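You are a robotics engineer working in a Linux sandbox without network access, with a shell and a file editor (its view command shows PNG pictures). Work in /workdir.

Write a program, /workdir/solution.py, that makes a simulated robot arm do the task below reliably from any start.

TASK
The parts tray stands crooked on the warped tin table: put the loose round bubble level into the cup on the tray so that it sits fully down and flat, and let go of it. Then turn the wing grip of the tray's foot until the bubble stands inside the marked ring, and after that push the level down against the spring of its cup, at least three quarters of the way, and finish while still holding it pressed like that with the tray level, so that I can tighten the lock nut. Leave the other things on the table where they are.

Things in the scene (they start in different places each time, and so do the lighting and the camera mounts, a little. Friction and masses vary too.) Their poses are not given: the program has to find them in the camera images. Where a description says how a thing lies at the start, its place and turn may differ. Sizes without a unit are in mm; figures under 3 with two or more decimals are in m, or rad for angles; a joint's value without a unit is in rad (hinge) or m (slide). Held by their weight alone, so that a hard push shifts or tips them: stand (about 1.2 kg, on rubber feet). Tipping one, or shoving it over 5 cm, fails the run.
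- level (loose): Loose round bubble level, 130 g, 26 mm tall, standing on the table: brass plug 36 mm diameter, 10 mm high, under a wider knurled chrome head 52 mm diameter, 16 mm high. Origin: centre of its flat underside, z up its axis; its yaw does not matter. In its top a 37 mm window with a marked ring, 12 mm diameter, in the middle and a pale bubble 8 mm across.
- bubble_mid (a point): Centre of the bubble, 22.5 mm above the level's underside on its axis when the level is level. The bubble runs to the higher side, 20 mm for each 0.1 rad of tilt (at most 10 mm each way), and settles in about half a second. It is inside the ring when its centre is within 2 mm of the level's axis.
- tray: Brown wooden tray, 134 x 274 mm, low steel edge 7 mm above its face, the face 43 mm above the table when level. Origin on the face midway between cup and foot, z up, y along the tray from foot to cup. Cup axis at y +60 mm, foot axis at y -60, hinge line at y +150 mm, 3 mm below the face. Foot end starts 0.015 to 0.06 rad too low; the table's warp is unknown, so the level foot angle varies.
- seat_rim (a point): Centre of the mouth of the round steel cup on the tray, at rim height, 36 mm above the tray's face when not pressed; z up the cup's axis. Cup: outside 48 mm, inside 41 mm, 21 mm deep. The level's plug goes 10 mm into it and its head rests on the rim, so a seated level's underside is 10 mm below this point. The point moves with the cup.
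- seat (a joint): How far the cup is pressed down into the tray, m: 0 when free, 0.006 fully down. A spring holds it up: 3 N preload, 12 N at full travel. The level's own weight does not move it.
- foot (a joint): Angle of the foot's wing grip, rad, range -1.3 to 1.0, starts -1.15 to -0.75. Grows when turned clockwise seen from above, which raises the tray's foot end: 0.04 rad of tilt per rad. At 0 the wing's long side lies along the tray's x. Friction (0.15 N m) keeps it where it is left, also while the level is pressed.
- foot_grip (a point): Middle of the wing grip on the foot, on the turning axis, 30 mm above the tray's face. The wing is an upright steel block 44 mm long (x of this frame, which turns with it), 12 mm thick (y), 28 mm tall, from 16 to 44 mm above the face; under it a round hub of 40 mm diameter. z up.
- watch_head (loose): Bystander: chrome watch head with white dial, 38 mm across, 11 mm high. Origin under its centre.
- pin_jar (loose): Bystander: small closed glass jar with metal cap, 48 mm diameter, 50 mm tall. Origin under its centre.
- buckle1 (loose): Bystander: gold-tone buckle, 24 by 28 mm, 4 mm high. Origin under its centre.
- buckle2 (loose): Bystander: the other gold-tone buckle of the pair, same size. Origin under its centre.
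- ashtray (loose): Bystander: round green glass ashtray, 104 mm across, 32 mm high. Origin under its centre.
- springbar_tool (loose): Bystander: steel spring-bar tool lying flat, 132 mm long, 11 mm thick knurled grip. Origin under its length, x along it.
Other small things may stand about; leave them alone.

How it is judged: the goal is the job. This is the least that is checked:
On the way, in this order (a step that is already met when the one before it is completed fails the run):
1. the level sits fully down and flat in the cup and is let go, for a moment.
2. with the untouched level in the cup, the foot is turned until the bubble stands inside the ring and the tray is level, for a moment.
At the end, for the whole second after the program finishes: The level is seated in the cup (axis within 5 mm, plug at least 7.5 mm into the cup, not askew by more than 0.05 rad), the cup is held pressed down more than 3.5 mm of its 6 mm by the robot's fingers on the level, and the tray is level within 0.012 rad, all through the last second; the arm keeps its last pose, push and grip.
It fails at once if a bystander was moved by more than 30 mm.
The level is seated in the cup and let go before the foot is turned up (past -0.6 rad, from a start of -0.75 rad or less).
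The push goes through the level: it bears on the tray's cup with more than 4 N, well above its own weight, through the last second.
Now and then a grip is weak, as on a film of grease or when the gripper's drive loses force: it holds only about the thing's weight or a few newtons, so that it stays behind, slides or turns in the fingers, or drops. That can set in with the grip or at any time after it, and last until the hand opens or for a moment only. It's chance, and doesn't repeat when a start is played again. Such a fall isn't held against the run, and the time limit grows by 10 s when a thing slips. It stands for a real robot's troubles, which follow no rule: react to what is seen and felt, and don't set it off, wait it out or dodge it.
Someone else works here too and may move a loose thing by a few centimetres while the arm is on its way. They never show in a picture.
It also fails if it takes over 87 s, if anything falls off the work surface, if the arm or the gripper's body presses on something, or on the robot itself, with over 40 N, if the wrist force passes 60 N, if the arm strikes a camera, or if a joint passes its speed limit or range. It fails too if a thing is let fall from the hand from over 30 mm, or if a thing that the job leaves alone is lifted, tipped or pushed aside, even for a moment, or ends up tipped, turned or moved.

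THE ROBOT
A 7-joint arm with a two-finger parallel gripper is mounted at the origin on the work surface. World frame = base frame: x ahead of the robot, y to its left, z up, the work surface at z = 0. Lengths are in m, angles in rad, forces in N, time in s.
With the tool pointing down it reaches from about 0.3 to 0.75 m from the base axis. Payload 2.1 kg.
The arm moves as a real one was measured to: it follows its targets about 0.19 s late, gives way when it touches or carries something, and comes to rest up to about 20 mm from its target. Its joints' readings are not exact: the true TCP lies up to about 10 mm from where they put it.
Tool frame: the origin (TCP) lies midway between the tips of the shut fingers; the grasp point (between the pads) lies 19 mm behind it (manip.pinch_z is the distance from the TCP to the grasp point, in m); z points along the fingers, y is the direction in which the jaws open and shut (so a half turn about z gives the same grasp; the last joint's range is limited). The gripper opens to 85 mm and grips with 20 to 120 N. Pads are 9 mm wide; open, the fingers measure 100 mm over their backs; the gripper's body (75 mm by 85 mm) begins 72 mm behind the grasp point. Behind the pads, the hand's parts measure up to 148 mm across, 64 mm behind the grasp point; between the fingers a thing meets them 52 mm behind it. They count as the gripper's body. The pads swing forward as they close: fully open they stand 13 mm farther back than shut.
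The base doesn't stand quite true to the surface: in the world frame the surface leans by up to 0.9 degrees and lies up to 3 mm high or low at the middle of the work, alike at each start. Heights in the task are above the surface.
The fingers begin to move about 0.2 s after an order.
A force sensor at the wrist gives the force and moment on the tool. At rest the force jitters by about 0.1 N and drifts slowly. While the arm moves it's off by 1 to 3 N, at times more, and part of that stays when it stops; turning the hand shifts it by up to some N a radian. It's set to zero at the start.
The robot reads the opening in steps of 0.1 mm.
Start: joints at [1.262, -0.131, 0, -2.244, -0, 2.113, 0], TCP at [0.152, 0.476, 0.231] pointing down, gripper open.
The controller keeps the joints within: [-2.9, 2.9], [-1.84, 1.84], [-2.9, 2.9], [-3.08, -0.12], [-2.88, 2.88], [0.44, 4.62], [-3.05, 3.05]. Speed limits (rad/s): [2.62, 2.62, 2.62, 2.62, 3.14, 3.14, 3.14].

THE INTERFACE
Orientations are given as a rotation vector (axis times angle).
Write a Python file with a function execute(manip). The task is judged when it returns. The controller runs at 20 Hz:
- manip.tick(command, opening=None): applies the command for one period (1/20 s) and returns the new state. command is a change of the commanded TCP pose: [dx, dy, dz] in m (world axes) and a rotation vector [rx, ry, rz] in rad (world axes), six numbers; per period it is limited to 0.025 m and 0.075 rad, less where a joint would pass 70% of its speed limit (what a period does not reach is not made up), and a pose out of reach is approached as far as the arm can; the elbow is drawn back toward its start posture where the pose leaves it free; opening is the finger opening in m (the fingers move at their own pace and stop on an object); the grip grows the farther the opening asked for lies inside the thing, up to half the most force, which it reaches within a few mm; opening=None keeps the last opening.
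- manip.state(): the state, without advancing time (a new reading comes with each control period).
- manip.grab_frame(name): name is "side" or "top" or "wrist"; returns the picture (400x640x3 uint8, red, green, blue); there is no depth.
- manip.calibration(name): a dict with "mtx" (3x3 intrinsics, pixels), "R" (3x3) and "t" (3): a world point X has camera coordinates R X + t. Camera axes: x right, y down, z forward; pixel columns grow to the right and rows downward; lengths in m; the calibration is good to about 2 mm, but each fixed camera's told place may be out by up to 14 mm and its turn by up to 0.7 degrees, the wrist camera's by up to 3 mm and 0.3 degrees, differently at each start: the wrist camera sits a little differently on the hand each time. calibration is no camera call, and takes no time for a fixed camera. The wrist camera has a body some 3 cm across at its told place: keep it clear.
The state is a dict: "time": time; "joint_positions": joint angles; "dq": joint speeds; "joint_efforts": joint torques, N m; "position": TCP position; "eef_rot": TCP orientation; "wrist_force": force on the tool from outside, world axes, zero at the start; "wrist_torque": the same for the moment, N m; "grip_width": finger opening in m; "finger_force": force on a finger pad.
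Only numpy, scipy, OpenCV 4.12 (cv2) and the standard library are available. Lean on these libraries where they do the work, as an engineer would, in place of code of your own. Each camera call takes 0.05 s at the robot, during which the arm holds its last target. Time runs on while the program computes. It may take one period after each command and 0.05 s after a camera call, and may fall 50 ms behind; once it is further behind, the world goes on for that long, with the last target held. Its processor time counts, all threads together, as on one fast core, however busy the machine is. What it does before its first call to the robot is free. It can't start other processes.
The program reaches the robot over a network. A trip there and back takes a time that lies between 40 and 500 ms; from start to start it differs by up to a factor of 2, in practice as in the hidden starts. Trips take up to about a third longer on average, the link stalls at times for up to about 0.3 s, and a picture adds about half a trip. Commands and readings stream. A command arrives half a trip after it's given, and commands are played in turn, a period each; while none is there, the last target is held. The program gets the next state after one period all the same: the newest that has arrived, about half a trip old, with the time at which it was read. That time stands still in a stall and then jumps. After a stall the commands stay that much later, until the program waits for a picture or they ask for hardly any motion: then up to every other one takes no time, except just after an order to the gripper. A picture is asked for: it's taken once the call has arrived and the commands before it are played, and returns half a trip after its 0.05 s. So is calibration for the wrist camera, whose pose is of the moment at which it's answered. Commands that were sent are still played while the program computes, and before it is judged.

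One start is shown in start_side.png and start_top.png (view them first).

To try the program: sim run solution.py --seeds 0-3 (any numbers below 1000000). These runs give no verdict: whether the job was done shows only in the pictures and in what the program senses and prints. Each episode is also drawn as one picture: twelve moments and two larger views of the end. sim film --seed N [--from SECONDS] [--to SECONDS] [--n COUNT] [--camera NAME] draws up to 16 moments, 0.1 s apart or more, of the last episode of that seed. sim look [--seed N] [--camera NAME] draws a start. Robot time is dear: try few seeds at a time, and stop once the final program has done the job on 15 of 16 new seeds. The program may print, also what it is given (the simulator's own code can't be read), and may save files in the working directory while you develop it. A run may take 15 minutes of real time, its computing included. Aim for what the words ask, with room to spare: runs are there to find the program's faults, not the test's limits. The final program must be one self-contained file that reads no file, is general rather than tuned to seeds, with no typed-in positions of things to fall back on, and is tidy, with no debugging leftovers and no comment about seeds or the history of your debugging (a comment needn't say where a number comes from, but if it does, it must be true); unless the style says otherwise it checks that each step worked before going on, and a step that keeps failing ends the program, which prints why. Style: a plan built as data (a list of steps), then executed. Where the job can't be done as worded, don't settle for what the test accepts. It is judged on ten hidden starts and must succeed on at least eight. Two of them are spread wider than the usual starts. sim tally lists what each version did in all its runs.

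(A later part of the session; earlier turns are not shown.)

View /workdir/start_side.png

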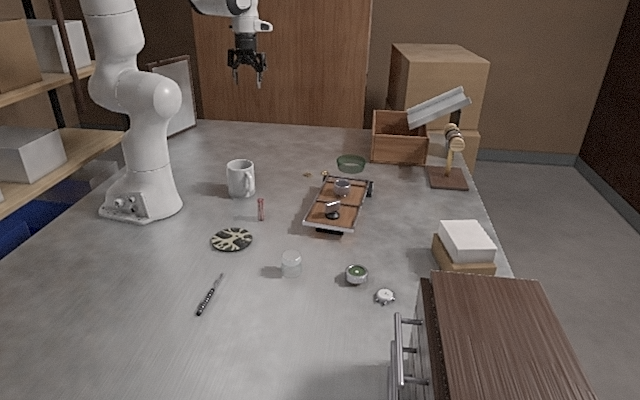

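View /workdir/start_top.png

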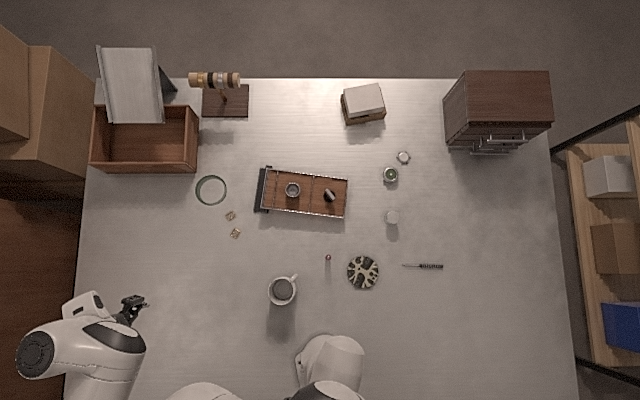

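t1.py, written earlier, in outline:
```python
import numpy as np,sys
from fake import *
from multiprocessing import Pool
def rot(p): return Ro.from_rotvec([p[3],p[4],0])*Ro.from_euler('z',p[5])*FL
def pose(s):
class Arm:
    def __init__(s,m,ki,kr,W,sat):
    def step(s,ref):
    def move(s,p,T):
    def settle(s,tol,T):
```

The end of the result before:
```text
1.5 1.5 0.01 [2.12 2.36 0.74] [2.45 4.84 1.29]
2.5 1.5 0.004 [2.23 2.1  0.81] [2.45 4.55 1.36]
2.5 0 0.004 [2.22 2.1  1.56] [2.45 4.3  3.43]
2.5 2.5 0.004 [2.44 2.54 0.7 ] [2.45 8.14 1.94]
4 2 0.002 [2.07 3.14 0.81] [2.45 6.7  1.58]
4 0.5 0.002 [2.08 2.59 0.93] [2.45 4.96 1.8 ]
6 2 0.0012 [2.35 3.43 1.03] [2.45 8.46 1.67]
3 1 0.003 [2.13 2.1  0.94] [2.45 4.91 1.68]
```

```bash
cd /workdir; cat > t2.py <<'E'
from t1 import *
import t1
FR=np.array((.35,.85,.5,.85,.8,.65,.45))
class Arm2(Arm):
    def __init__(s,m,W,par):
        super().__init__(m,0,0,W,0);s.par=par;s.dir=np.zeros(7);s.b=np.array((0,-1,0,.8,.3,-.1,0))*.0
    def step(s,ref):
        ff,kb,ks,kp,kr=s.par
        d=ref-s.ref;s.ref=ref;s.h=(s.h+[ref])[-s.W:];x=pose(s.s);e=np.clip(x,np.min(s.h,0),np.max(s.h,0))-x
        p,R,Jf,_=fk(s.s['joint_positions']);J=Jf(p);Jl=Jf(p-.1914*R[:,2]);P=np.linalg.pinv(J)
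        K=Jl.T@np.diag([400]*3+[15]*3)@Jl+np.diag([40,30,50,25,35,25,10]);C=J@np.linalg.inv(K)
        s.dir=np.clip(s.dir+P@d/.002+ks*.05*(P@e)/.002,-1,1)
        lim=np.array([.004]*3+[.02]*3);e=np.clip(e,-lim,lim)
        s.trim+=.05*e*np.array([kb]*3+[kr]*3)
        c=ref+s.trim+C@(ff*FR*s.dir)+kp*e
        s.s=s.m.tick(np.r_[c[:3]-s.cmd[:3],(rot(c)*rot(s.cmd).inv()).as_rotvec()]);s.cmd=c
def run(a):
    par,seed=a;g=np.random.default_rng(seed);trip=int(g.integers(1,6))
    m=Fake(f=FR*g.uniform(.8,1.25,7),b=np.array((0,-1,0,.8,.3,-.1,0))+g.normal(0,.3,7),trip=trip)
    A=Arm2(m,trip+5,par);x,y=g.uniform(.47,.68),g.uniform(-.1,.15)
    A.move([x,-.25,.13,0],2.5);A.settle(0,1);A.move([x,-.25,.03,0],1.2);A.settle(0,1);A.move([x,-.25,.13,0],1.);A.move([x+.03,y,.125,0],1.5);A.settle(.003,.6)
    A.move([x,y,.09,0],.8);t=A.settle(.001,1.5);E=[];r=A.ref.copy()
    for i in range(30):
        r=r-[0,0,.0008,0,0,0];A.step(r);E.append(pose(m.read())-r)
    E=np.array(E);return t,np.linalg.norm(E[8:22,:2],axis=1).max()*1000,abs(E[-1,3:5]).max()*100
if __name__=='__main__':
  with Pool(4) as P:
    for par in [(0,1.5,0,0,0),(0,1.5,0,.6,0),(.8,1.5,0,0,1),(1,1.5,0,0,1),(1,1.5,0,.5,1),(1,1,0,.5,.5),(.8,1,1,.3,.5),(.8,1,3,.3,.5),(1,2,0,.7,0.5),(1,1.5,0,1,0.5)]:
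        r=np.array(P.map(run,[(par,i) for i in range(20)]));print(par,r.mean(0),r.max(0))
E
OMP_NUM_THREADS=1 python3 t2.py
```

```text
(0, 1.5, 0, 0, 0) [1.08 3.84 1.86] [1.45 4.64 3.35]
(0, 1.5, 0, 0.6, 0) [1.03 3.12 1.23] [1.45 4.55 2.18]
(0.8, 1.5, 0, 0, 1) [1.17 2.49 0.23] [1.45 4.2  0.47]
(1, 1.5, 0, 0, 1) [1.2  2.85 0.3 ] [1.45 4.44 0.71]
(1, 1.5, 0, 0.5, 1) [1.15 2.48 0.24] [1.45 3.86 0.62]
(1, 1, 0, 0.5, 0.5) [1.08 2.06 0.26] [1.45 3.69 0.6 ]
(0.8, 1, 1, 0.3, 0.5) [0.59 1.2  0.15] [1.45 2.95 0.45]
(0.8, 1, 3, 0.3, 0.5) [0.56 1.13 0.16] [1.45 1.71 0.43]
(1, 2, 0, 0.7, 0.5) [1.24 2.64 0.25] [1.45 3.93 0.6 ]
(1, 1.5, 0, 1, 0.5) [1.2  3.1  0.32] [1.45 6.55 0.88]
```

```bash
cd /workdir; python3 - <<'E'
s=open('t2.py').read()
s=s.replace("        s.dir=np.clip(s.dir+P@d/.002+","        e=e*(np.ptp(s.h,axis=0)[:3].max()<.002*s.W)\n        s.dir=np.clip(s.dir+P@d/.002+")
s=s[:s.index("    for par in")]+"""    for par in [(.8,1,3,.3,.5),(.8,1,2,.3,.5),(.8,1,5,.3,.5),(.8,1,3,0,.5),(.8,1.5,3,0,1),(.8,.6,3,0,.5),(.6,1,3,0,.5),(1,1,3,0,.5),(1,1,2,0,.5),(.8,1.5,2,.5,.5),(.7,1.5,4,0,.5)]:
        r=np.array(P.map(run,[(par,i) for i in range(32)]));print(par,r.mean(0),r.max(0))
"""
open('t2.py','w').write(s)
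E
OMP_NUM_THREADS=1 python3 t2.py; for s in $(seq 6 29); do sim look --seed $s --camera top; done | tail -1
```

```text
(0.8, 1, 3, 0.3, 0.5) [0.55 1.14 0.18] [1.05 1.79 0.4 ]
(0.8, 1, 2, 0.3, 0.5) [0.55 1.15 0.17] [1.1  1.92 0.41]
(0.8, 1, 5, 0.3, 0.5) [0.54 1.1  0.19] [1.05 1.72 0.47]
(0.8, 1, 3, 0, 0.5) [0.71 1.37 0.2 ] [1.3  2.05 0.44]
(0.8, 1.5, 3, 0, 1) [0.62 1.59 0.15] [1.05 2.47 0.35]
(0.8, 0.6, 3, 0, 0.5) [0.94 1.34 0.17] [1.45 1.93 0.39]
(0.6, 1, 3, 0, 0.5) [0.93 1.81 0.29] [1.45 2.61 0.66]
(1, 1, 3, 0, 0.5) [0.59 1.24 0.17] [1.45 2.12 0.38]
(1, 1, 2, 0, 0.5) [0.58 1.18 0.17] [1.45 2.17 0.39]
(0.8, 1.5, 2, 0.5, 0.5) [0.8  1.17 0.18] [1.45 1.78 0.35]
(0.7, 1.5, 4, 0, 0.5) [0.7  1.7  0.26] [1.1  2.58 0.67]
picture: /workdir/pics/look_32.png
```

```bash
cd /workdir; cat > a4.py <<'E'
import pickle,cv2,numpy as np
k=pickle.load(open('d/p0.pkl','rb'))['top'][0]
ims=[]
for i in list(range(1,7))+list(range(9,33)):
    im=cv2.imread(f'pics/look_{i}.png');ims.append(cv2.resize(im[110:260,290:490],None,fx=1.7,fy=1.7,interpolation=cv2.INTER_CUBIC))
cv2.imwrite('m.png',np.vstack([np.hstack(ims[i:i+5]) for i in range(0,30,5)]))
E
python3 a4.py
```

View /workdir/m.png

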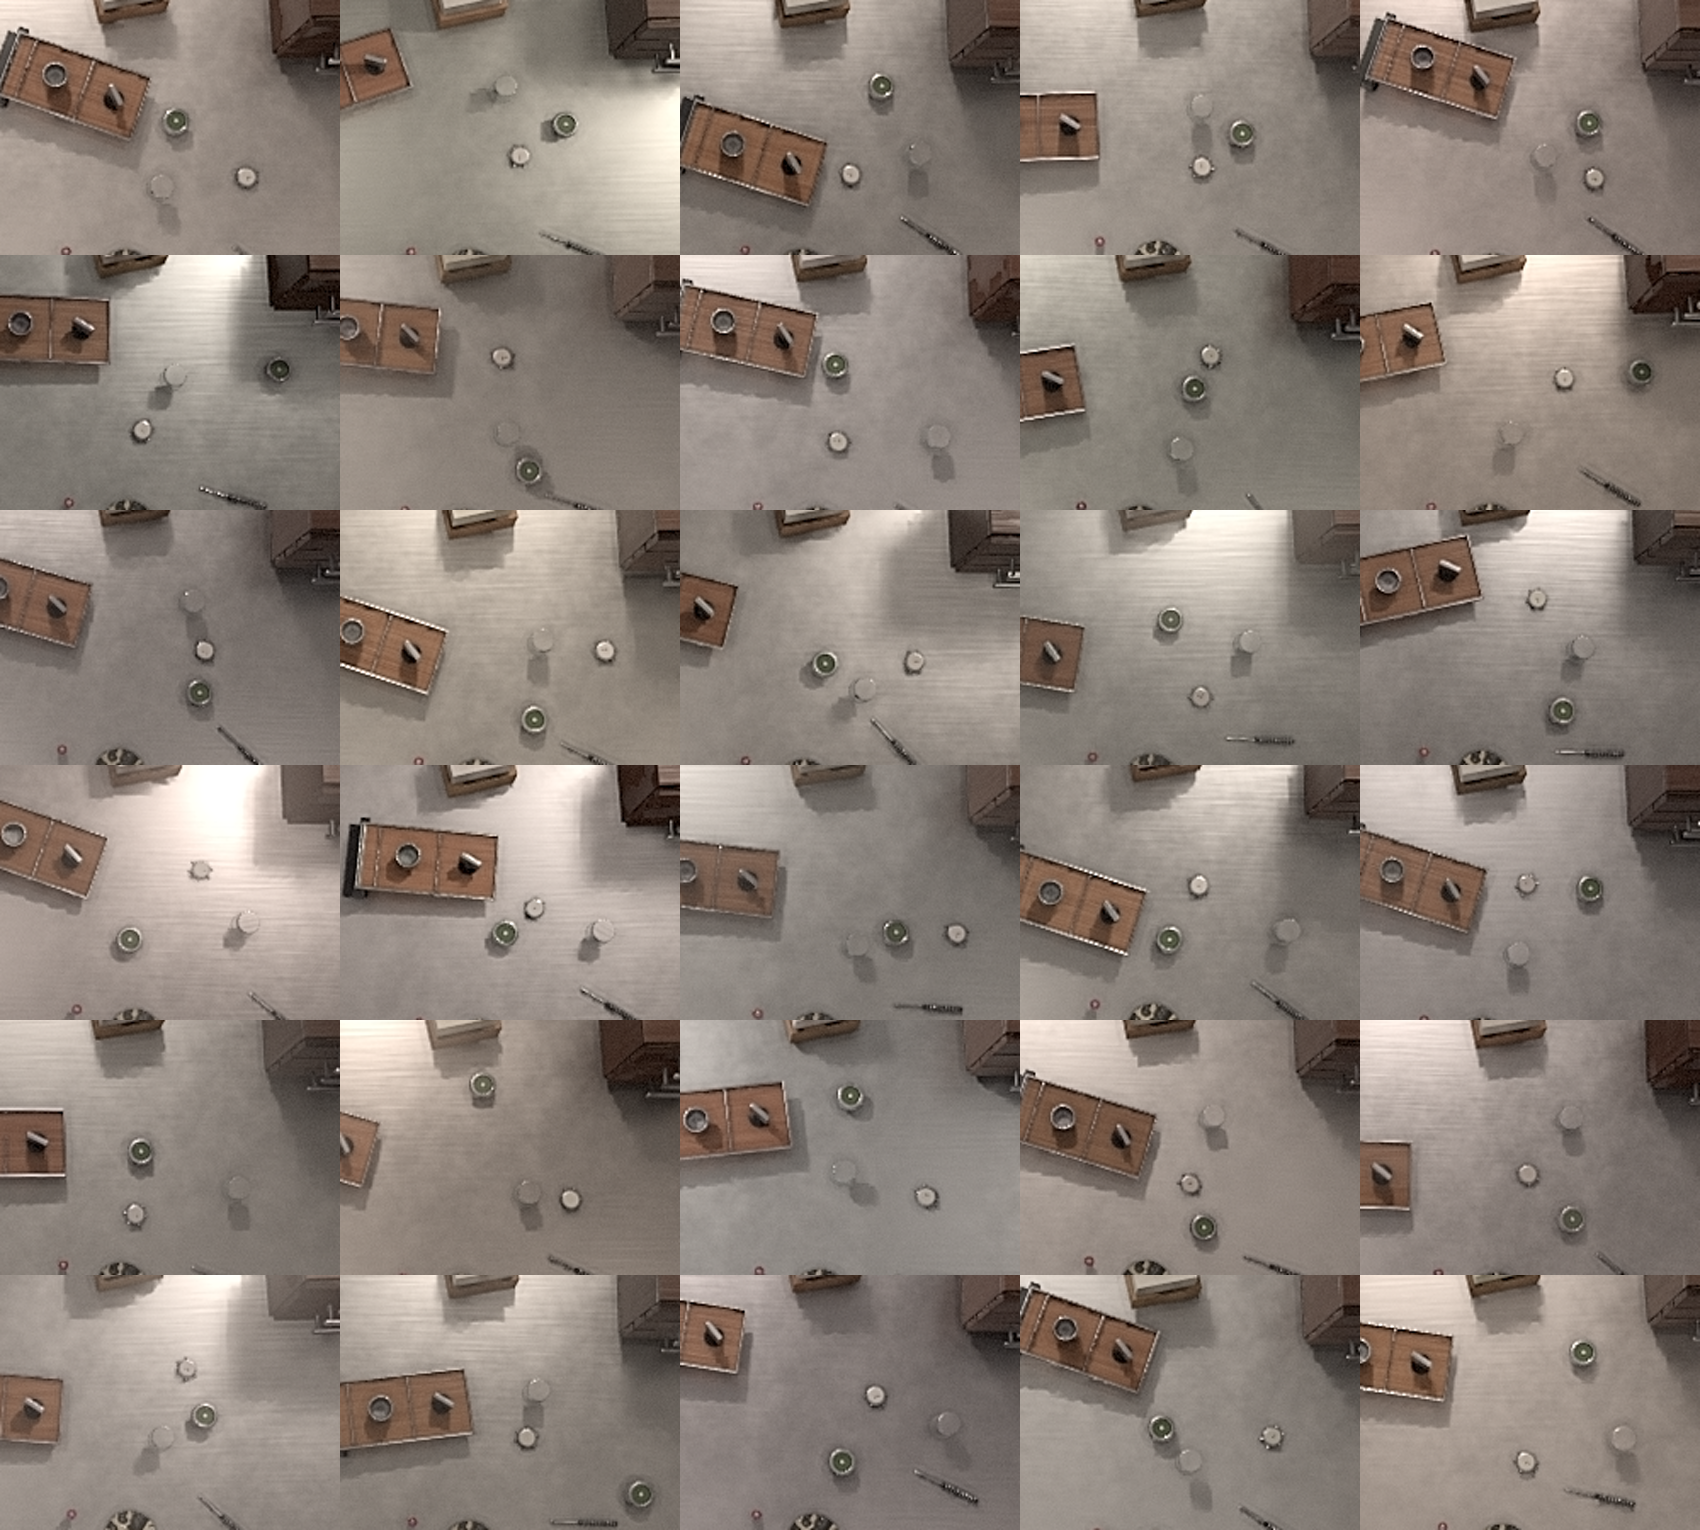

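```bash
cd /workdir; cat > solution.py <<'E'
"""Seat the bubble level in the tray's cup, level the tray with its foot, and hold the level pressed.

The job is the list PLAN at the end of the file. Each step checks its own result and raises
StepFailed if it is not right; execute() then goes back to the step that the plan names.
Poses are 6-vectors (x, y, z, tilt about x, tilt about y, yaw) of the downward-pointing tool.
"""
from collections import Counter, deque, namedtuple

import cv2
import numpy as np
from scipy.ndimage import gaussian_filter1d, map_coordinates
from scipy.optimize import least_squares
from scipy.spatial.transform import Rotation

DT = 0.05
UP = np.array([0.0, 0.0, 1.0])

# The things (m, rad).
LEVEL_HEIGHT = 0.026
HEAD_DIAMETER = 0.052
PLUG_LENGTH = 0.010
WINDOW_RADIUS = 0.0188          # of the green disc as it shows in pictures
RING_RADIUS = 0.006
BUBBLE_RADIUS = 0.004
BUBBLE_DEPTH = 0.0035           # below the level's top
BUBBLE_PER_TILT = 0.2
BUBBLE_STOP = 0.010
FACE_HEIGHT = 0.043
WOOD_SIZE = (0.128, 0.260)
CUP_FROM_WOOD_CENTRE = 0.044
RIM_HEIGHT = 0.079
RIM_RADIUS = 0.02225            # middle of the cup's wall
CUP_TRAVEL = 0.006
CUP_TO_FOOT = 0.120
HINGE_TO_FOOT = 0.210
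WING_SIZE = (0.044, 0.012)
WING_ABOVE_RIM = 0.008
TILT_PER_TURN = 0.04
MAX_TILT = 0.06
FOOT_RANGE = (-1.3, 1.0)

# How the job is done (m, N).
LEVEL_OPENING = 0.076
LEVEL_GRIP_DEPTH = 0.018        # TCP below the level's top
WING_OPENING = 0.045
WING_GRIP_DEPTH = 0.019         # TCP below the wing's top
PRESS_OPENING = 0.034           # fingertips on the chrome rim, bubble in sight between them
PRESS_FORCE = 15.0              # the spring bottoms out at 12 N
BUBBLE_GOAL = 0.001             # half of what the ring allows
BUBBLE_LIMIT = 0.0018


class StepFailed(Exception):
    pass


def require(condition, reason):
    if not condition:
        raise StepFailed(reason)


def heading(angle):
    return np.array([np.cos(angle), np.sin(angle), 0.0])


def wrap(angle, period):
    return (angle + period / 2) % period - period / 2


def flat_norm(vector):
    return np.linalg.norm(vector[:2])


def make_pose(position, yaw, tilt=(0.0, 0.0)):
    return np.r_[position, tilt[:2], yaw]


def rotation_of(pose):
    return (Rotation.from_rotvec([pose[3], pose[4], 0.0])
            * Rotation.from_euler("xz", [np.pi, pose[5]]))


# ---------------------------------------------------------------- vision

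class View:
    """A picture together with the place it was taken from."""

    def __init__(self, image, mtx, rot, origin):
        self.rgb = image.astype(np.float32)
        self.mtx, self.rot, self.origin = np.asarray(mtx), np.asarray(rot), origin
        # Steel is bright in blue; wood and the level's liquid are dark.
        self.steel = np.log(self.rgb[..., 2] + 25)

    def project(self, points):
        pixels = (points - self.origin) @ (self.mtx @ self.rot).T
        return pixels[..., :2] / pixels[..., 2:]

    def at_depth(self, pixel, depth):
        return self.origin + depth * self.rot.T @ np.linalg.solve(self.mtx, [*pixel, 1.0])

    def at_height(self, point, z):
        """The point at height z on the line of sight through the given one."""
        ray = point - self.origin
        return self.origin + ray * (z - self.origin[2]) / ray[2]

    def sample(self, channel, points):
        u, v = np.moveaxis(self.project(points), -1, 0)
        return map_coordinates(channel, [v, u], order=1, mode="nearest")

    def rectify(self, channel, centre, half, step):
        """A horizontal square about centre as seen from above, and its pixels' world points."""
        x, y = grid(half, step)
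        points = centre + np.dstack([x, y, 0 * x])
        pixels = self.project(points).astype(np.float32)
        return cv2.remap(channel, pixels, None, cv2.INTER_LINEAR,
                         borderMode=cv2.BORDER_REPLICATE), points


def grid(half, step, yaw=0.0):
    """Coordinates of a square patch's pixels along axes turned by yaw."""
    count = int(round(half / step))
    x, y = np.mgrid[-count:count + 1, -count:count + 1] * step
    return x * np.cos(yaw) + y * np.sin(yaw), y * np.cos(yaw) - x * np.sin(yaw)


def box_distance(x, y, size):
    """Signed distance to a centred rectangle, with square corners."""
    return np.maximum(abs(x) - size[0] / 2, abs(y) - size[1] / 2)


def contrast(patch, inside, outside):
    """At every pixel, the mean under one mask less the mean under another."""
    kernel = inside / inside.sum() - outside / outside.sum()
    return cv2.filter2D(patch, -1, kernel.astype(np.float32), borderType=cv2.BORDER_REPLICATE)


def peak(score):
    return np.unravel_index(np.argmax(score), score.shape)


def best_turned_box(patch, step, size, border, yaws):
    """The rectangle that most outshines its border: (score, pixel, yaw)."""
    found = []
    for yaw in yaws:
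        distance = box_distance(*grid(np.hypot(*size) / 2 + border, step, yaw), size)
        inside = np.clip(0.5 - distance / step, 0, 1)
        score = contrast(patch, inside, (1 - inside) * (distance < border))
        found.append((score.max(), peak(score), yaw))
    return max(found)


def greenness(rgb, white):
    red, green, blue = np.moveaxis(rgb / white, -1, 0)
    return ((green - (red + blue) / 2 - abs(red - blue) / 4) / (green + 15)).astype(np.float32)


def fit_circle(view, centre, radius, kind, spans):
    """Refine a horizontal circle of known radius, its distance included, on a steel edge or line.

    Returns the centre and the share of the outline that agrees with it.
    """
    sigma, order, sign = {"edge": (3, 1, 1), "bright": (7, 2, -1), "dark": (4, 2, 1)}[kind]
    spokes = np.array([heading(a) for a in np.linspace(0, 2 * np.pi, 72, endpoint=False)])
    for span in spans:
        radii = radius + np.arange(-span - 0.0015, span + 0.0015, 0.0001)
        profiles = view.sample(view.steel, centre + spokes[:, None] * radii[:, None])
        response = sign * gaussian_filter1d(profiles, sigma, axis=1, order=order)
        outline = (spokes * radii[15 + response[:, 15:-15].argmax(axis=1), None])[:, :2] * 1000
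        fit = least_squares(lambda c: np.linalg.norm(outline - c[:2], axis=1) - c[2],
                            [0, 0, radius * 1000], loss="cauchy", f_scale=0.3, xtol=1e-3)
        seen = centre + np.r_[fit.x[:2], 0] / 1000
        centre = view.origin + (seen - view.origin) * radius * 1000 / fit.x[2]
    return centre, np.mean(abs(fit.fun) < 0.5)


def table_colour(view):
    """The colour of the light: the table fills most of the middle of the overhead picture."""
    rows, columns = view.steel.shape
    colour = np.median(view.rgb[rows // 4:-rows // 4, columns // 4:-columns // 4], axis=(0, 1))
    return colour / colour.mean()


def reachable_patch(view, channel, z, step):
    """The part of the overhead picture that the arm can reach, rectified at height z."""
    patch, points = view.rectify(channel, np.array([0.5, 0.0, z]), 0.55, step)
    reach = np.hypot(points[..., 0], points[..., 1])
    return patch, points, (reach > 0.25) & (reach < 0.82) & (points[..., 0] > 0.1)


def spot_tray(view, white):
    """Rough centre and yaw (up to a half turn) of the tray's wood in the overhead picture."""
    red, _, blue = np.moveaxis(view.rgb / white, -1, 0)
    wood = np.clip((red - blue) / (red + blue + 20) / 0.12, 0, 1).astype(np.float32)
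    patch, points, reachable = reachable_patch(view, wood, FACE_HEIGHT, 0.005)
    patch[~reachable] = np.maximum(patch[~reachable], 0)
    score, pixel, yaw = best_turned_box(patch, 0.005, WOOD_SIZE, 0.02,
                                        np.arange(-np.pi / 2, np.pi / 2, 0.07))
    require(score > 0.45 and reachable[pixel], "no tray in the overhead picture")
    return points[pixel], yaw


def spot_level(view, white):
    """Rough place of the level's top in the overhead picture: a small green disc."""
    patch, points, reachable = reachable_patch(view, greenness(view.rgb, white), LEVEL_HEIGHT, 0.003)
    radius = np.hypot(*grid(0.036, 0.003))
    score = contrast(np.maximum(patch, 0), radius < 0.016, (radius > 0.024) & (radius < 0.036))
    score *= reachable
    require(score.max() > 0.025, "no level in the overhead picture")
    return points[peak(score)]


def find_level(view, white):
    """Centre of the level's top in a wrist picture, or None if no upright level shows."""
    green = cv2.GaussianBlur(greenness(view.rgb, white), (0, 0), 1.5)
    for threshold in (0.12, 0.06, 0.2, 0.03):
        contours, _ = cv2.findContours((green > threshold).astype(np.uint8), cv2.RETR_EXTERNAL,
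                                       cv2.CHAIN_APPROX_SIMPLE)
        for contour in contours:
            hull = cv2.convexHull(contour)
            pixel, size = cv2.minEnclosingCircle(hull)
            if not 14 < size < 70 or cv2.contourArea(hull) < 0.65 * np.pi * size ** 2:
                continue
            guess = view.at_depth(pixel, view.mtx[0, 0] * WINDOW_RADIUS / size)
            top, agreement = fit_circle(view, guess, WINDOW_RADIUS, "edge", (0.005, 0.002, 0.001))
            if agreement > 0.6 and top[2] > 0:
                return top
    return None


def read_bubble(view, top):
    """The bubble's offset from the middle of the marked ring, in world axes."""
    axis = top - BUBBLE_DEPTH * UP
    ring, agreement = fit_circle(view, axis, RING_RADIUS, "dark", (0.001, 0.0006))
    if agreement > 0.6:
        axis = view.at_height(ring, axis[2])
    step = 0.0002
    patch, points = view.rectify(view.steel, axis, 0.018, step)
    radius = np.hypot(*grid(0.006, step))
    score = contrast(patch, radius < BUBBLE_RADIUS - 0.0003,
                     (radius > BUBBLE_RADIUS - 0.0003) & (radius < BUBBLE_RADIUS + 0.0012))
    score *= np.linalg.norm(points - axis, axis=2) < BUBBLE_STOP + 0.0025
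    require(score.max() > 0.12, "the bubble can't be made out")
    return points[peak(score)] - axis


def find_cup(view, guess, search):
    """Centre of the cup's rim near a guess, and the share of the rim that was seen."""
    step = 0.001
    patch, points = view.rectify(view.steel, guess, search + 0.03, step)
    off_rim = abs(np.hypot(*grid(0.03, step)) - RIM_RADIUS)
    score = contrast(patch, off_rim < 0.002, (off_rim > 0.003) & (off_rim < 0.007))
    score[np.linalg.norm(points - guess, axis=2) > search] = -1
    return fit_circle(view, points[peak(score)], RIM_RADIUS, "bright", (0.004, 0.002, 0.001))


def find_wing(view, guess):
    """Centre and yaw (up to a half turn) of the wing's top face near a guess."""
    size = np.array(WING_SIZE) - 0.001
    patch, points = view.rectify(view.steel, guess, 0.045, 0.001)
    _, pixel, yaw = best_turned_box(patch, 0.001, size, 0.004, np.arange(0, np.pi, 0.13))
    patch, points = view.rectify(view.steel, points[pixel], 0.03, 0.0005)
    score, pixel, yaw = best_turned_box(patch, 0.0005, size, 0.003, yaw + np.linspace(-0.1, 0.1, 9))
    require(score > 0.1, "the wing grip can't be made out")
    return points[pixel], yaw


def clearest_yaw(view, top, tray_centre, tray_yaw):
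    """The hand's yaw that keeps the fingers farthest from whatever stands around the level."""
    step = 0.001
    patch, points = view.rectify(np.log(view.rgb.mean(axis=2) + 25), top, 0.11, step)
    patch = cv2.GaussianBlur(patch, (0, 0), 1.2)
    edges = np.hypot(cv2.Sobel(patch, -1, 1, 0), cv2.Sobel(patch, -1, 0, 1)) / 8
    clutter = np.clip((edges - 2 * np.median(edges)) / 0.015, 0, 1)
    from_tray = points - tray_centre
    on_tray = box_distance(from_tray @ heading(tray_yaw), from_tray @ heading(tray_yaw + np.pi / 2),
                           WOOD_SIZE) < 0.008
    if top[2] < tray_centre[2] + LEVEL_HEIGHT / 2:
        clutter[on_tray] = 1
    radial = np.arctan2(top[1], top[0])

    def cost(turn):
        x, y = grid(0.11, step, radial + turn)
        near_fingers = np.exp(-(x / 0.025) ** 2 - ((abs(y) - 0.045) / 0.025) ** 2)
        return np.average(clutter, weights=near_fingers * (np.hypot(x, y) > 0.034)) + 0.02 * abs(turn)

    return radial + min(np.linspace(-np.pi / 2, np.pi / 2, 19), key=cost)


# ---------------------------------------------------------------- arm

class Arm:
    """Pose control of a soft arm whose joints stick.

    The command is the wanted pose, plus the offset that overcomes each joint's friction in the
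    direction it has to go, plus a slowly learnt trim for what is left.
    """

    # Modified Denavit-Hartenberg rows (a, d, alpha).
    LINKS = [(0, 0.333, 0), (0, 0, -np.pi / 2), (0, 0.316, np.pi / 2), (0.0825, 0, np.pi / 2),
             (-0.0825, 0.384, -np.pi / 2), (0, 0, np.pi / 2), (0.088, 0, np.pi / 2)]
    FLANGE = 0.107
    # A model that reproduces the arm's logged motion.
    JOINT_STIFFNESS = np.diag([40.0, 30, 50, 25, 35, 25, 10])
    FLANGE_STIFFNESS = np.diag([400.0, 400, 400, 15, 15, 15])
    FRICTION = 0.9 * np.array([0.35, 0.85, 0.5, 0.85, 0.8, 0.65, 0.45])
    TRIM_RATE = np.array([1.0, 1, 1, 0.5, 0.5, 0.5])
    ERROR_CAP = np.array([0.004, 0.004, 0.004, 0.02, 0.02, 0.02])
    ALL, SIDEWAYS, NONE = np.ones(6), np.array([1.0, 1, 0, 1, 1, 1]), np.zeros(6)

    def __init__(self, manip):
        self.manip = manip
        self.state = manip.state()
        camera = manip.calibration("wrist")
        self.state, asked = manip.state(), self.state["time"]
        trip = min(self.state["time"] - asked, 0.5)
        self.tool_mtx = camera["mtx"]
        self.camera_rot = camera["R"] @ self.rotation.as_matrix()
        self.camera_place = self.rotation.inv().apply(-camera["R"].T @ camera["t"] - self.position)
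        self.wanted = self.pose
        self.sent = self.pose
        self.recent = deque([self.wanted], maxlen=5 + int(np.ceil(trip / DT)))
        self.pace = min(1.0, 10 / self.recent.maxlen)
        self.trim = np.zeros(6)
        self.direction = np.zeros(7)
        self.opening = None
        self.holding = None
        self.force_zero = np.zeros(3)
        self.forces = deque([np.zeros(3)], maxlen=4)

    @property
    def position(self):
        return np.array(self.state["position"])

    @property
    def rotation(self):
        return Rotation.from_rotvec(self.state["eef_rot"])

    @property
    def pose(self):
        r = self.rotation.as_matrix()
        return make_pose(self.position, np.arctan2(r[1, 0], r[0, 0]), (r[1, 2], -r[0, 2]))

    @property
    def force(self):
        return np.mean(self.forces, axis=0) - self.force_zero

    def tare(self):
        self.force_zero = np.mean(self.forces, axis=0)

    def model(self):
        """The TCP's Jacobian, and the offset of the command per unit of joint torque."""
        frame, axes, origins = np.eye(4), [], []
        for (a, d, alpha), angle in zip(self.LINKS, self.state["joint_positions"]):
            ca, sa, c, s = np.cos(alpha), np.sin(alpha), np.cos(angle), np.sin(angle)
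            frame = frame @ [[c, -s, 0, a], [s * ca, c * ca, -sa, -sa * d],
                             [s * sa, c * sa, ca, ca * d], [0, 0, 0, 1]]
            axes.append(frame[:3, 2])
            origins.append(frame[:3, 3])
        tcp, flange = (np.hstack([np.cross(axes, point - np.array(origins)), axes]).T
                       for point in (self.position, origins[-1] + self.FLANGE * axes[-1]))
        stiffness = flange.T @ self.FLANGE_STIFFNESS @ flange + self.JOINT_STIFFNESS
        return tcp, tcp @ np.linalg.inv(stiffness)

    def step(self, wanted, servo=ALL, push=0.0):
        """One period: follow a pose, correcting the axes in servo, and push down with push N."""
        jacobian, compliance = self.model()
        self.recent.append(wanted)
        # The arm runs late, so it is on track anywhere within the span of the recent poses.
        low, high, pose = np.min(self.recent, axis=0), np.max(self.recent, axis=0), self.pose
        slow = np.all(high - low < self.recent.maxlen * self.ERROR_CAP / 2)
        error = np.clip(pose, low, high) - pose
        error = slow * servo * self.pace * np.clip(error, -self.ERROR_CAP, self.ERROR_CAP)
        to_go = np.linalg.pinv(jacobian) @ (wanted - self.wanted + 3 * DT * error)
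        self.direction = np.clip(self.direction + to_go / 0.002, -1, 1)
        self.trim = np.clip(self.trim + self.TRIM_RATE * DT * error,
                            -6 * self.ERROR_CAP, 6 * self.ERROR_CAP)
        torque = self.FRICTION * self.direction - push * jacobian[2]
        command = wanted + self.trim + 0.3 * error + compliance @ torque
        shift = (command - self.sent)[:3]
        turn = (rotation_of(command) * rotation_of(self.sent).inv()).as_rotvec()
        share = 1 / max(1, np.linalg.norm(shift) / 0.024, np.linalg.norm(turn) / 0.072)
        self.state = self.manip.tick(share * np.r_[shift, turn], self.opening)
        self.wanted, self.sent = wanted, self.sent + share * (command - self.sent)
        self.forces.append(np.array(self.state["wrist_force"]))
        if self.holding and self.state["grip_width"] < self.holding - 0.006:
            self.holding = None
            raise StepFailed("the thing has slipped out of the fingers")

    def wait(self, seconds, servo=ALL, push=0.0):
        for _ in range(round(seconds / DT)):
            self.step(self.wanted, servo, push)

    def move(self, goal, speed=0.25, servo=ALL, stop_force=None):
        """Go straight to a pose. Returns False if stopped short by an upward force."""
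        start = self.wanted
        way = goal - start
        length = np.linalg.norm(way[:3])
        count = int(np.ceil(max(length / speed, 2.5 * length ** 0.5, abs(way[5]) / 0.8, DT) / DT))
        for share in np.arange(1, count + 1) / count:
            self.step(start + way * share ** 2 * (3 - 2 * share), servo)
            if stop_force and self.force[2] > stop_force:
                self.step(np.r_[self.wanted[:2], self.position[2], self.wanted[3:]], self.NONE)
                return False
        return True

    def rise_to(self, z, speed=0.15):
        if z > self.wanted[2]:
            self.move(np.r_[self.wanted[:2], z, self.wanted[3:]], speed)

    def settle(self, tolerance, timeout=1.5, servo=ALL):
        """Wait until the arm is at rest within tolerance of the wanted place."""
        places = deque(maxlen=3)
        for _ in range(round(timeout / self.pace / DT)):
            before = self.state["time"]
            self.step(self.wanted, servo)
            if self.state["time"] > before:
                places.append(self.position)
            error = (self.position - self.wanted[:3]) * servo[:3] * [1, 1, 0.6]
            if (len(places) == 3 and np.ptp(places, axis=0).max() < 0.0004
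                    and np.linalg.norm(error) < tolerance):
                return

    def grip(self, opening):
        """Order an opening and wait for the fingers to stop. Returns their width."""
        self.opening, self.holding = opening, None
        widths, start = deque(maxlen=4), self.state["grip_width"]
        for _ in range(round(2.0 / DT)):
            before = self.state["time"]
            self.step(self.wanted, self.NONE)
            width = self.state["grip_width"]
            if self.state["time"] > before:
                widths.append(width)
            stopped = len(widths) == 4 and np.ptp(widths) < 0.0004 and abs(width - start) > 0.002
            if stopped or abs(width - opening) < 0.002:
                break
        return width

    def look(self):
        image = self.manip.grab_frame("wrist")
        self.state = self.manip.state()
        return View(image, self.tool_mtx, self.camera_rot @ self.rotation.as_matrix().T,
                    self.position + self.rotation.apply(self.camera_place))

    def look_from_above(self):
        image, camera = self.manip.grab_frame("top"), self.manip.calibration("top")
        return View(image, camera["mtx"], camera["R"], -camera["R"].T @ camera["t"])


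# ---------------------------------------------------------------- the steps

class Job:
    """What is known about the scene, and the steps that act on it."""

    def __init__(self, manip):
        self.arm = Arm(manip)
        self.home = self.arm.wanted
        self.white = None           # colour of the light
        self.cup = None             # centre of the rim
        self.tray_yaw = None
        self.level = None           # centre of the level's top
        self.grasp_yaw = None
        self.tilt = None            # how much too low the tray's foot end is, rad
        self.wing = None            # centre of the wing's top
        self.foot = None            # the foot's angle

    @property
    def along(self):
        """The tray's direction from foot to cup."""
        return heading(self.tray_yaw + np.pi / 2)

    @property
    def clear_height(self):
        """TCP height at which the hand, with or without the level, passes over everything."""
        return self.cup[2] + 0.036

    def travel(self, goal, speed=0.25):
        """Go to a pose by way of a clear height."""
        self.arm.rise_to(self.clear_height)
        self.arm.move(np.r_[goal[:2], max(goal[2], self.clear_height), goal[3:]], speed)

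    def view_from(self, point, yaw, height):
        self.travel(make_pose(point + 0.02 * heading(yaw) + height * UP, yaw))
        self.arm.settle(0.008)
        return self.arm.look()

    def view_tray(self, height=0.06):
        return self.view_from(self.cup - CUP_TO_FOOT / 2 * self.along,
                              wrap(self.tray_yaw, np.pi), height)

    def level_in_hand(self, view):
        """Offset of the held level's top from the TCP, in the tool's frame."""
        top = find_level(view, self.white)
        require(top is not None, "the level does not show in the hand")
        self.level = top
        offset = self.arm.rotation.inv().apply(top - self.arm.position)
        require(flat_norm(offset) < 0.012 and abs(offset[2] + LEVEL_GRIP_DEPTH) < 0.012,
                "the level has slid in the fingers")
        return offset

    def survey(self):
        view = self.arm.look_from_above()
        self.white = table_colour(view)
        centre, self.tray_yaw = spot_tray(view, self.white)
        self.cup = np.r_[centre[:2], RIM_HEIGHT] + CUP_FROM_WOOD_CENTRE * self.along
        self.level = spot_level(view, self.white)

    def measure_tray(self):
        view = self.view_tray(0.09)
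        ends = [(self.cup, 0.0), (self.cup - 2 * CUP_FROM_WOOD_CENTRE * self.along, np.pi)]
        (cup, seen), flip = max(((find_cup(view, guess, 0.04), flip) for guess, flip in ends),
                                key=lambda end: end[0][1])
        require(seen > 0.6 and abs(cup[2] - RIM_HEIGHT) < 0.025, "the cup can't be made out")
        self.cup, self.tray_yaw = cup, self.tray_yaw + flip
        self.measure_wing(view, MAX_TILT / 2)

    def measure_wing(self, view, tilt):
        guess = self.cup - CUP_TO_FOOT * self.along + (WING_ABOVE_RIM - CUP_TO_FOOT * tilt) * UP
        wing, yaw = find_wing(view, guess)
        span = self.cup - wing
        require(abs(flat_norm(span) - CUP_TO_FOOT) < 0.007, "the wing is not where the cup puts it")
        self.wing, self.tray_yaw = wing, np.arctan2(-span[0], span[1])
        self.foot = wrap(self.tray_yaw - yaw, np.pi)

    def locate_level(self):
        self.put_down()
        for attempt in range(2):
            yaw = np.arctan2(self.level[1], self.level[0])
            below = np.r_[self.level[:2], self.cup[2]]
            view = self.view_from(below + 0.015 * heading(yaw), yaw, 0.08)
            top = find_level(view, self.white)
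            if top is not None:
                break
            require(attempt == 0, "no upright level to be seen")
            self.travel(self.home)
            self.arm.settle(0.02)
            self.level = spot_level(self.arm.look_from_above(), self.white)
        self.level = top
        tray_centre = self.cup - CUP_FROM_WOOD_CENTRE * self.along - (RIM_HEIGHT - FACE_HEIGHT) * UP
        self.grasp_yaw = clearest_yaw(view, top, tray_centre, self.tray_yaw)

    def put_down(self):
        """Open the hand; if it still has the level, first lower that until it stands."""
        arm = self.arm
        if arm.holding:
            arm.wait(0.3)
            arm.tare()
            table = self.cup[2] - RIM_HEIGHT
            arm.move(np.r_[arm.wanted[:2], table, arm.wanted[3:]], 0.04, arm.SIDEWAYS, 3.0)
            arm.wait(0.3, arm.NONE)
        if arm.opening is not None:
            arm.grip(LEVEL_OPENING)

    def grasp_level(self):
        arm = self.arm
        arm.opening = LEVEL_OPENING
        self.travel(make_pose(self.level, self.grasp_yaw))
        arm.tare()
        for height, leeway in ((0.022, 0.012), (-LEVEL_GRIP_DEPTH, 0.005)):
            free = arm.move(make_pose(self.level + height * UP, self.grasp_yaw), 0.1, stop_force=6.0)
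            require(free, "the fingers met something on the way down to the level")
            arm.settle(0.002)
            top = find_level(arm.look(), self.white)
            require(top is not None, "the level is no longer where it was")
            shift, self.level = flat_norm(top - self.level), top
            require(shift < leeway, "the level has been moved")
        width = arm.grip(HEAD_DIAMETER - 0.02)
        require(abs(width - HEAD_DIAMETER) < 0.004, "the fingers did not close on the level's head")
        arm.holding = width

    def lift_level(self):
        arm = self.arm
        before = self.level_in_hand(arm.look())
        arm.rise_to(arm.wanted[2] + 0.018)
        arm.settle(0.006)
        slide = self.level_in_hand(arm.look()) - before
        require(np.linalg.norm(slide) < 0.004, "the level slides in the fingers")

    def seat_level(self):
        arm = self.arm
        yaw = wrap(self.tray_yaw, np.pi)
        # A little beyond the cup, the camera sees both the rim and the level in the hand.
        self.travel(make_pose(self.cup + 0.042 * heading(yaw), yaw), 0.2)
        arm.settle(0.004)
        view = arm.look()
        cup, seen = find_cup(view, self.cup, 0.012)
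        if seen > 0.6:
            self.cup = cup
        underside = self.level_in_hand(view) + LEVEL_HEIGHT * UP
        at_rim = make_pose(self.cup - rotation_of(make_pose(cup, yaw)).apply(underside), yaw)
        rise = np.r_[UP, 0, 0, 0]
        arm.move(at_rim + 0.018 * rise)
        arm.move(at_rim + 0.008 * rise, 0.03)
        arm.settle(0.001)
        arm.tare()
        self.level = self.cup + (LEVEL_HEIGHT - PLUG_LENGTH) * UP
        arm.move(at_rim - (PLUG_LENGTH + 0.004) * rise, 0.02, arm.SIDEWAYS, 3.5)
        arm.wait(0.3, arm.NONE)
        if at_rim[2] - arm.position[2] < 0.6 * PLUG_LENGTH:
            self.feel_for_cup(at_rim)
        arm.grip(LEVEL_OPENING)

    def feel_for_cup(self, at_rim):
        """The plug stands on the rim: slide it round in a widening spiral until it drops in."""
        arm = self.arm
        for t in np.arange(0, 5, DT):
            offset = min(0.002 + 0.0015 * t, 0.007) * heading(4.0 * t)
            arm.step(np.r_[at_rim[:2] + offset[:2], arm.position[2], at_rim[3:]], arm.NONE, 4.0)
            if at_rim[2] - arm.position[2] > 0.7 * PLUG_LENGTH:
                break
        arm.move(np.r_[arm.position, at_rim[3:]], servo=arm.NONE)

    def read_level(self, view):
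        """Check that the level sits in the cup, and read the tray's tilt from it."""
        top = find_level(view, self.white)
        require(top is not None, "the level does not show in the cup")
        self.level = top
        off_seat = top - self.cup - (LEVEL_HEIGHT - PLUG_LENGTH) * UP
        require(flat_norm(off_seat) < 0.006 and abs(off_seat[2]) < 0.006,
                "the level is not fully down in the cup")
        bubble = read_bubble(view, top)
        require(abs(bubble @ heading(self.tray_yaw)) < 0.003, "the level sits askew in the cup")
        run = bubble @ self.along
        self.tilt = run / BUBBLE_PER_TILT
        if run > BUBBLE_STOP - 0.0005:
            self.tilt = (self.tilt + MAX_TILT) / 2
        self.measure_wing(view, self.tilt)

    def check_seated(self):
        self.read_level(self.view_tray())

    def turn_foot(self):
        arm = self.arm
        if abs(self.tilt) * BUBBLE_PER_TILT < BUBBLE_GOAL:
            return
        turn = np.clip(self.foot + self.tilt / TILT_PER_TURN, *FOOT_RANGE) - self.foot
        lift = turn * TILT_PER_TURN
        across = heading(self.tray_yaw)
        yaw = wrap(self.tray_yaw - self.foot - turn / 2, np.pi) + turn / 2
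        # The hand leans with the tray, and rises with it as the foot turns.
        start = make_pose(self.wing - WING_GRIP_DEPTH * UP, yaw, self.tilt * across)
        end = make_pose(start[:3] + lift * HINGE_TO_FOOT * UP, yaw - turn, (self.tilt - lift) * across)
        arm.opening = WING_OPENING
        self.travel(start)
        arm.tare()
        free = arm.move(start, 0.08, stop_force=6.0)
        if free:
            arm.settle(0.0015)
            if abs(arm.grip(0.0) - WING_SIZE[1]) < 0.005:
                arm.move(end, servo=arm.NONE)
                arm.wait(0.5, arm.NONE)
                self.cup = self.cup + lift * (HINGE_TO_FOOT - CUP_TO_FOOT) * UP
            arm.grip(WING_OPENING)

    def check_level(self):
        self.read_level(self.view_tray())
        run = abs(self.tilt) * BUBBLE_PER_TILT
        require(run < BUBBLE_GOAL, f"the bubble is {run * 1000:.1f} mm off the middle")

    def press_level(self):
        arm = self.arm
        yaw = wrap(self.tray_yaw, np.pi)
        arm.opening = PRESS_OPENING
        self.travel(make_pose(self.level + 0.02 * UP, yaw))
        arm.move(make_pose(self.level + 0.008 * UP, yaw), 0.05)
        arm.settle(0.0015)
        arm.tare()
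        free = arm.move(make_pose(self.level - 0.014 * UP, yaw), 0.015, arm.SIDEWAYS, 2.0)
        require(not free, "the fingers did not meet the level")
        down = arm.wanted - CUP_TRAVEL * np.r_[UP, 0, 0, 0]
        push = 0.0
        for _ in range(round(2.5 / arm.pace / DT)):
            push = np.clip(push + 1.3 * arm.pace * DT * (PRESS_FORCE - arm.force[2]), 0, 25)
            arm.step(down, arm.NONE, push)
        require(arm.force[2] > PRESS_FORCE - 2, "the push did not build up")
        view = arm.look()
        top = find_level(view, self.white)
        if top is not None:
            run = read_bubble(view, top) @ self.along
            print(f"pressing with {arm.force[2]:.1f} N, bubble {run * 1000:+.1f} mm")


Step = namedtuple("Step", "name action go_back_to tries")

PLAN = [
    Step("survey", Job.survey, "survey", 3),
    Step("measure the tray", Job.measure_tray, "measure the tray", 3),
    Step("locate the level", Job.locate_level, "locate the level", 2),
    Step("grasp the level", Job.grasp_level, "locate the level", 5),
    Step("lift the level", Job.lift_level, "locate the level", 4),
    Step("seat the level", Job.seat_level, "locate the level", 4),
    Step("check the seating", Job.check_seated, "locate the level", 3),
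    Step("turn the foot", Job.turn_foot, "turn the foot", 3),
    Step("check the bubble", Job.check_level, "turn the foot", 5),
    Step("press the level", Job.press_level, "check the bubble", 3),
]


def execute(manip):
    job = Job(manip)
    names = [step.name for step in PLAN]
    failures = Counter()
    index = 0
    while index < len(PLAN):
        step = PLAN[index]
        try:
            step.action(job)
            index += 1
        except StepFailed as reason:
            failures[step.name] += 1
            print(f"{job.arm.state['time']:.1f} s, {step.name}: {reason}")
            if failures[step.name] >= step.tries:
                print(f"Giving up: '{step.name}' failed {step.tries} times.")
                return
            index = names.index(step.go_back_to)
    print(f"Done after {job.arm.state['time']:.1f} s.")
E
cat > wrap.txt <<'E'

import pickle, zlib
np.set_printoptions(precision=1,suppress=True,linewidth=170)
_exec=execute
def execute(manip):
    log=[];shots=[];cur=['']
    so=Arm.step
    def st(self,w,servo=Arm.ALL,push=0.0):
        try: so(self,w,servo,push)
        finally: log.append((w,self.sent,self.pose,self.state,push,cur[0]))
    Arm.step=st
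    vo=View.__init__
    def vi(self,*a): vo(self,*a); shots.append((cur[0],len(log),a))
    View.__init__=vi
    def mk(s):
        def f(job):
            cur[0]=s.name
            try: s.action(job)
            finally:
                g=lambda v:None if v is None else np.array(v)*1000
                print('  %5.1f %-18s'%(job.arm.state['time'],s.name),'cup',g(job.cup),'lev',g(job.level),'tcp',g(job.arm.position),'foot',g(job.foot),'tilt',g(job.tilt),'F',job.arm.force, 'W',job.arm.recent.maxlen)
        return s._replace(action=f)
    PLAN[:]=[mk(s) for s in PLAN]
    fc=Job.feel_for_cup
    def ffc(self,a): print('  SPIRAL',(a[2]-self.arm.position[2])*1000); fc(self,a); print('  ->',(a[:3]-self.arm.position)*1000)
    Job.feel_for_cup=ffc
    try: _exec(manip)
    finally:
        n='d/r%08x.pkl'%zlib.crc32(np.asarray(shots[0][2][1]).tobytes()+shots[0][2][3].tobytes());print('  ',n)
        pickle.dump((log,shots),open(n,'wb'))
E
cat > a5.py <<'E'
import pickle,cv2,numpy as np,time
from solution import *
k=pickle.load(open('d/p0.pkl','rb'))['top'][0];ims=[]
for i in list(range(1,7))+list(range(9,33)):
    im=cv2.imread(f'pics/look_{i}.png');t=time.process_time();v=View(im[...,::-1],k['mtx'],k['R'],-k['R'].T@k['t']);w=table_colour(v)
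    c,y=spot_tray(v,w);l=spot_level(v,w);print(i,c.round(3),round(y,2),l.round(3),round(time.process_time()-t,2))
    P=[c+a*.064*heading(y)+b*.13*heading(y+np.pi/2) for a,b in((1,1),(1,-1),(-1,-1),(-1,1))]
    cv2.polylines(im,[v.project(np.array(P)).round().astype(np.int32)],True,(255,255,0));cv2.circle(im,v.project(l).round().astype(int),12,(0,0,255));ims.append(im[100:270,200:500])
cv2.imwrite('m.png',np.vstack([np.hstack(ims[i:i+5]) for i in range(0,30,5)]))
E
python3 a5.py
```

View /workdir/m.png

```text
1 [ 0.64  -0.03   0.043] -0.38 [ 0.569 -0.228  0.026] 0.14
2 [0.655 0.12  0.043] 0.32 [ 0.563 -0.324  0.026] 0.13
3 [ 0.505 -0.025  0.043] -0.31 [ 0.638 -0.282  0.026] 0.12
4 [0.56  0.095 0.043] 0.04 [ 0.542 -0.318  0.026] 0.13
5 [ 0.675 -0.045  0.043] -0.31 [ 0.563 -0.33   0.026] 0.13
6 [0.665 0.03  0.043] -0.03 [ 0.578 -0.429  0.026] 0.12
9 [0.655 0.055 0.043] -0.1 [ 0.383 -0.243  0.026] 0.12
10 [ 0.66  -0.01   0.043] -0.24 [ 0.593 -0.189  0.026] 0.11
11 [0.545 0.13  0.043] 0.18 [ 0.545 -0.225  0.026] 0.11
12 [0.63  0.085 0.043] 0.18 [ 0.575 -0.435  0.026] 0.11
13 [0.635 0.075 0.043] -0.31 [ 0.449 -0.267  0.026] 0.1
14 [0.55  0.05  0.043] -0.31 [ 0.398 -0.255  0.026] 0.1
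15 [0.63  0.14  0.043] -0.24 [ 0.506 -0.165  0.026] 0.1
16 [0.535 0.125 0.043] -0.17 [ 0.593 -0.18   0.026] 0.11
17 [0.67  0.015 0.043] 0.18 [ 0.413 -0.273  0.026] 0.11
18 [0.65  0.045 0.043] -0.38 [ 0.464 -0.135  0.026] 0.1
19 [ 0.615 -0.06   0.043] -0.1 [ 0.476 -0.201  0.026] 0.11
20 [0.59  0.06  0.043] -0.1 [ 0.476 -0.3    0.026] 0.1
21 [0.54  0.015 0.043] -0.31 [ 0.464 -0.171  0.026] 0.1
22 [0.58  0.01  0.043] -0.31 [ 0.563 -0.333  0.026] 0.1
23 [0.565 0.12  0.043] -0.03 [ 0.548 -0.159  0.026] 0.11
24 [0.58  0.18  0.043] -0.31 [ 0.683 -0.168  0.026] 0.1
25 [0.61  0.04  0.043] 0.11 [ 0.659 -0.222  0.026] 0.11
26 [ 0.595 -0.01   0.043] -0.31 [ 0.401 -0.234  0.026] 0.11
27 [0.505 0.15  0.043] -0.03 [ 0.416 -0.291  0.026] 0.11
28 [0.55  0.125 0.043] -0.1 [ 0.527 -0.282  0.026] 0.11
29 [ 0.545 -0.005  0.043] 0.11 [ 0.374 -0.456  0.026] 0.11
30 [0.7   0.125 0.043] -0.17 [ 0.44  -0.195  0.026] 0.1
31 [ 0.68  -0.01   0.043] -0.38 [ 0.506 -0.159  0.026] 0.1
32 [0.645 0.07  0.043] -0.17 [ 0.656 -0.327  0.026] 0.11
```

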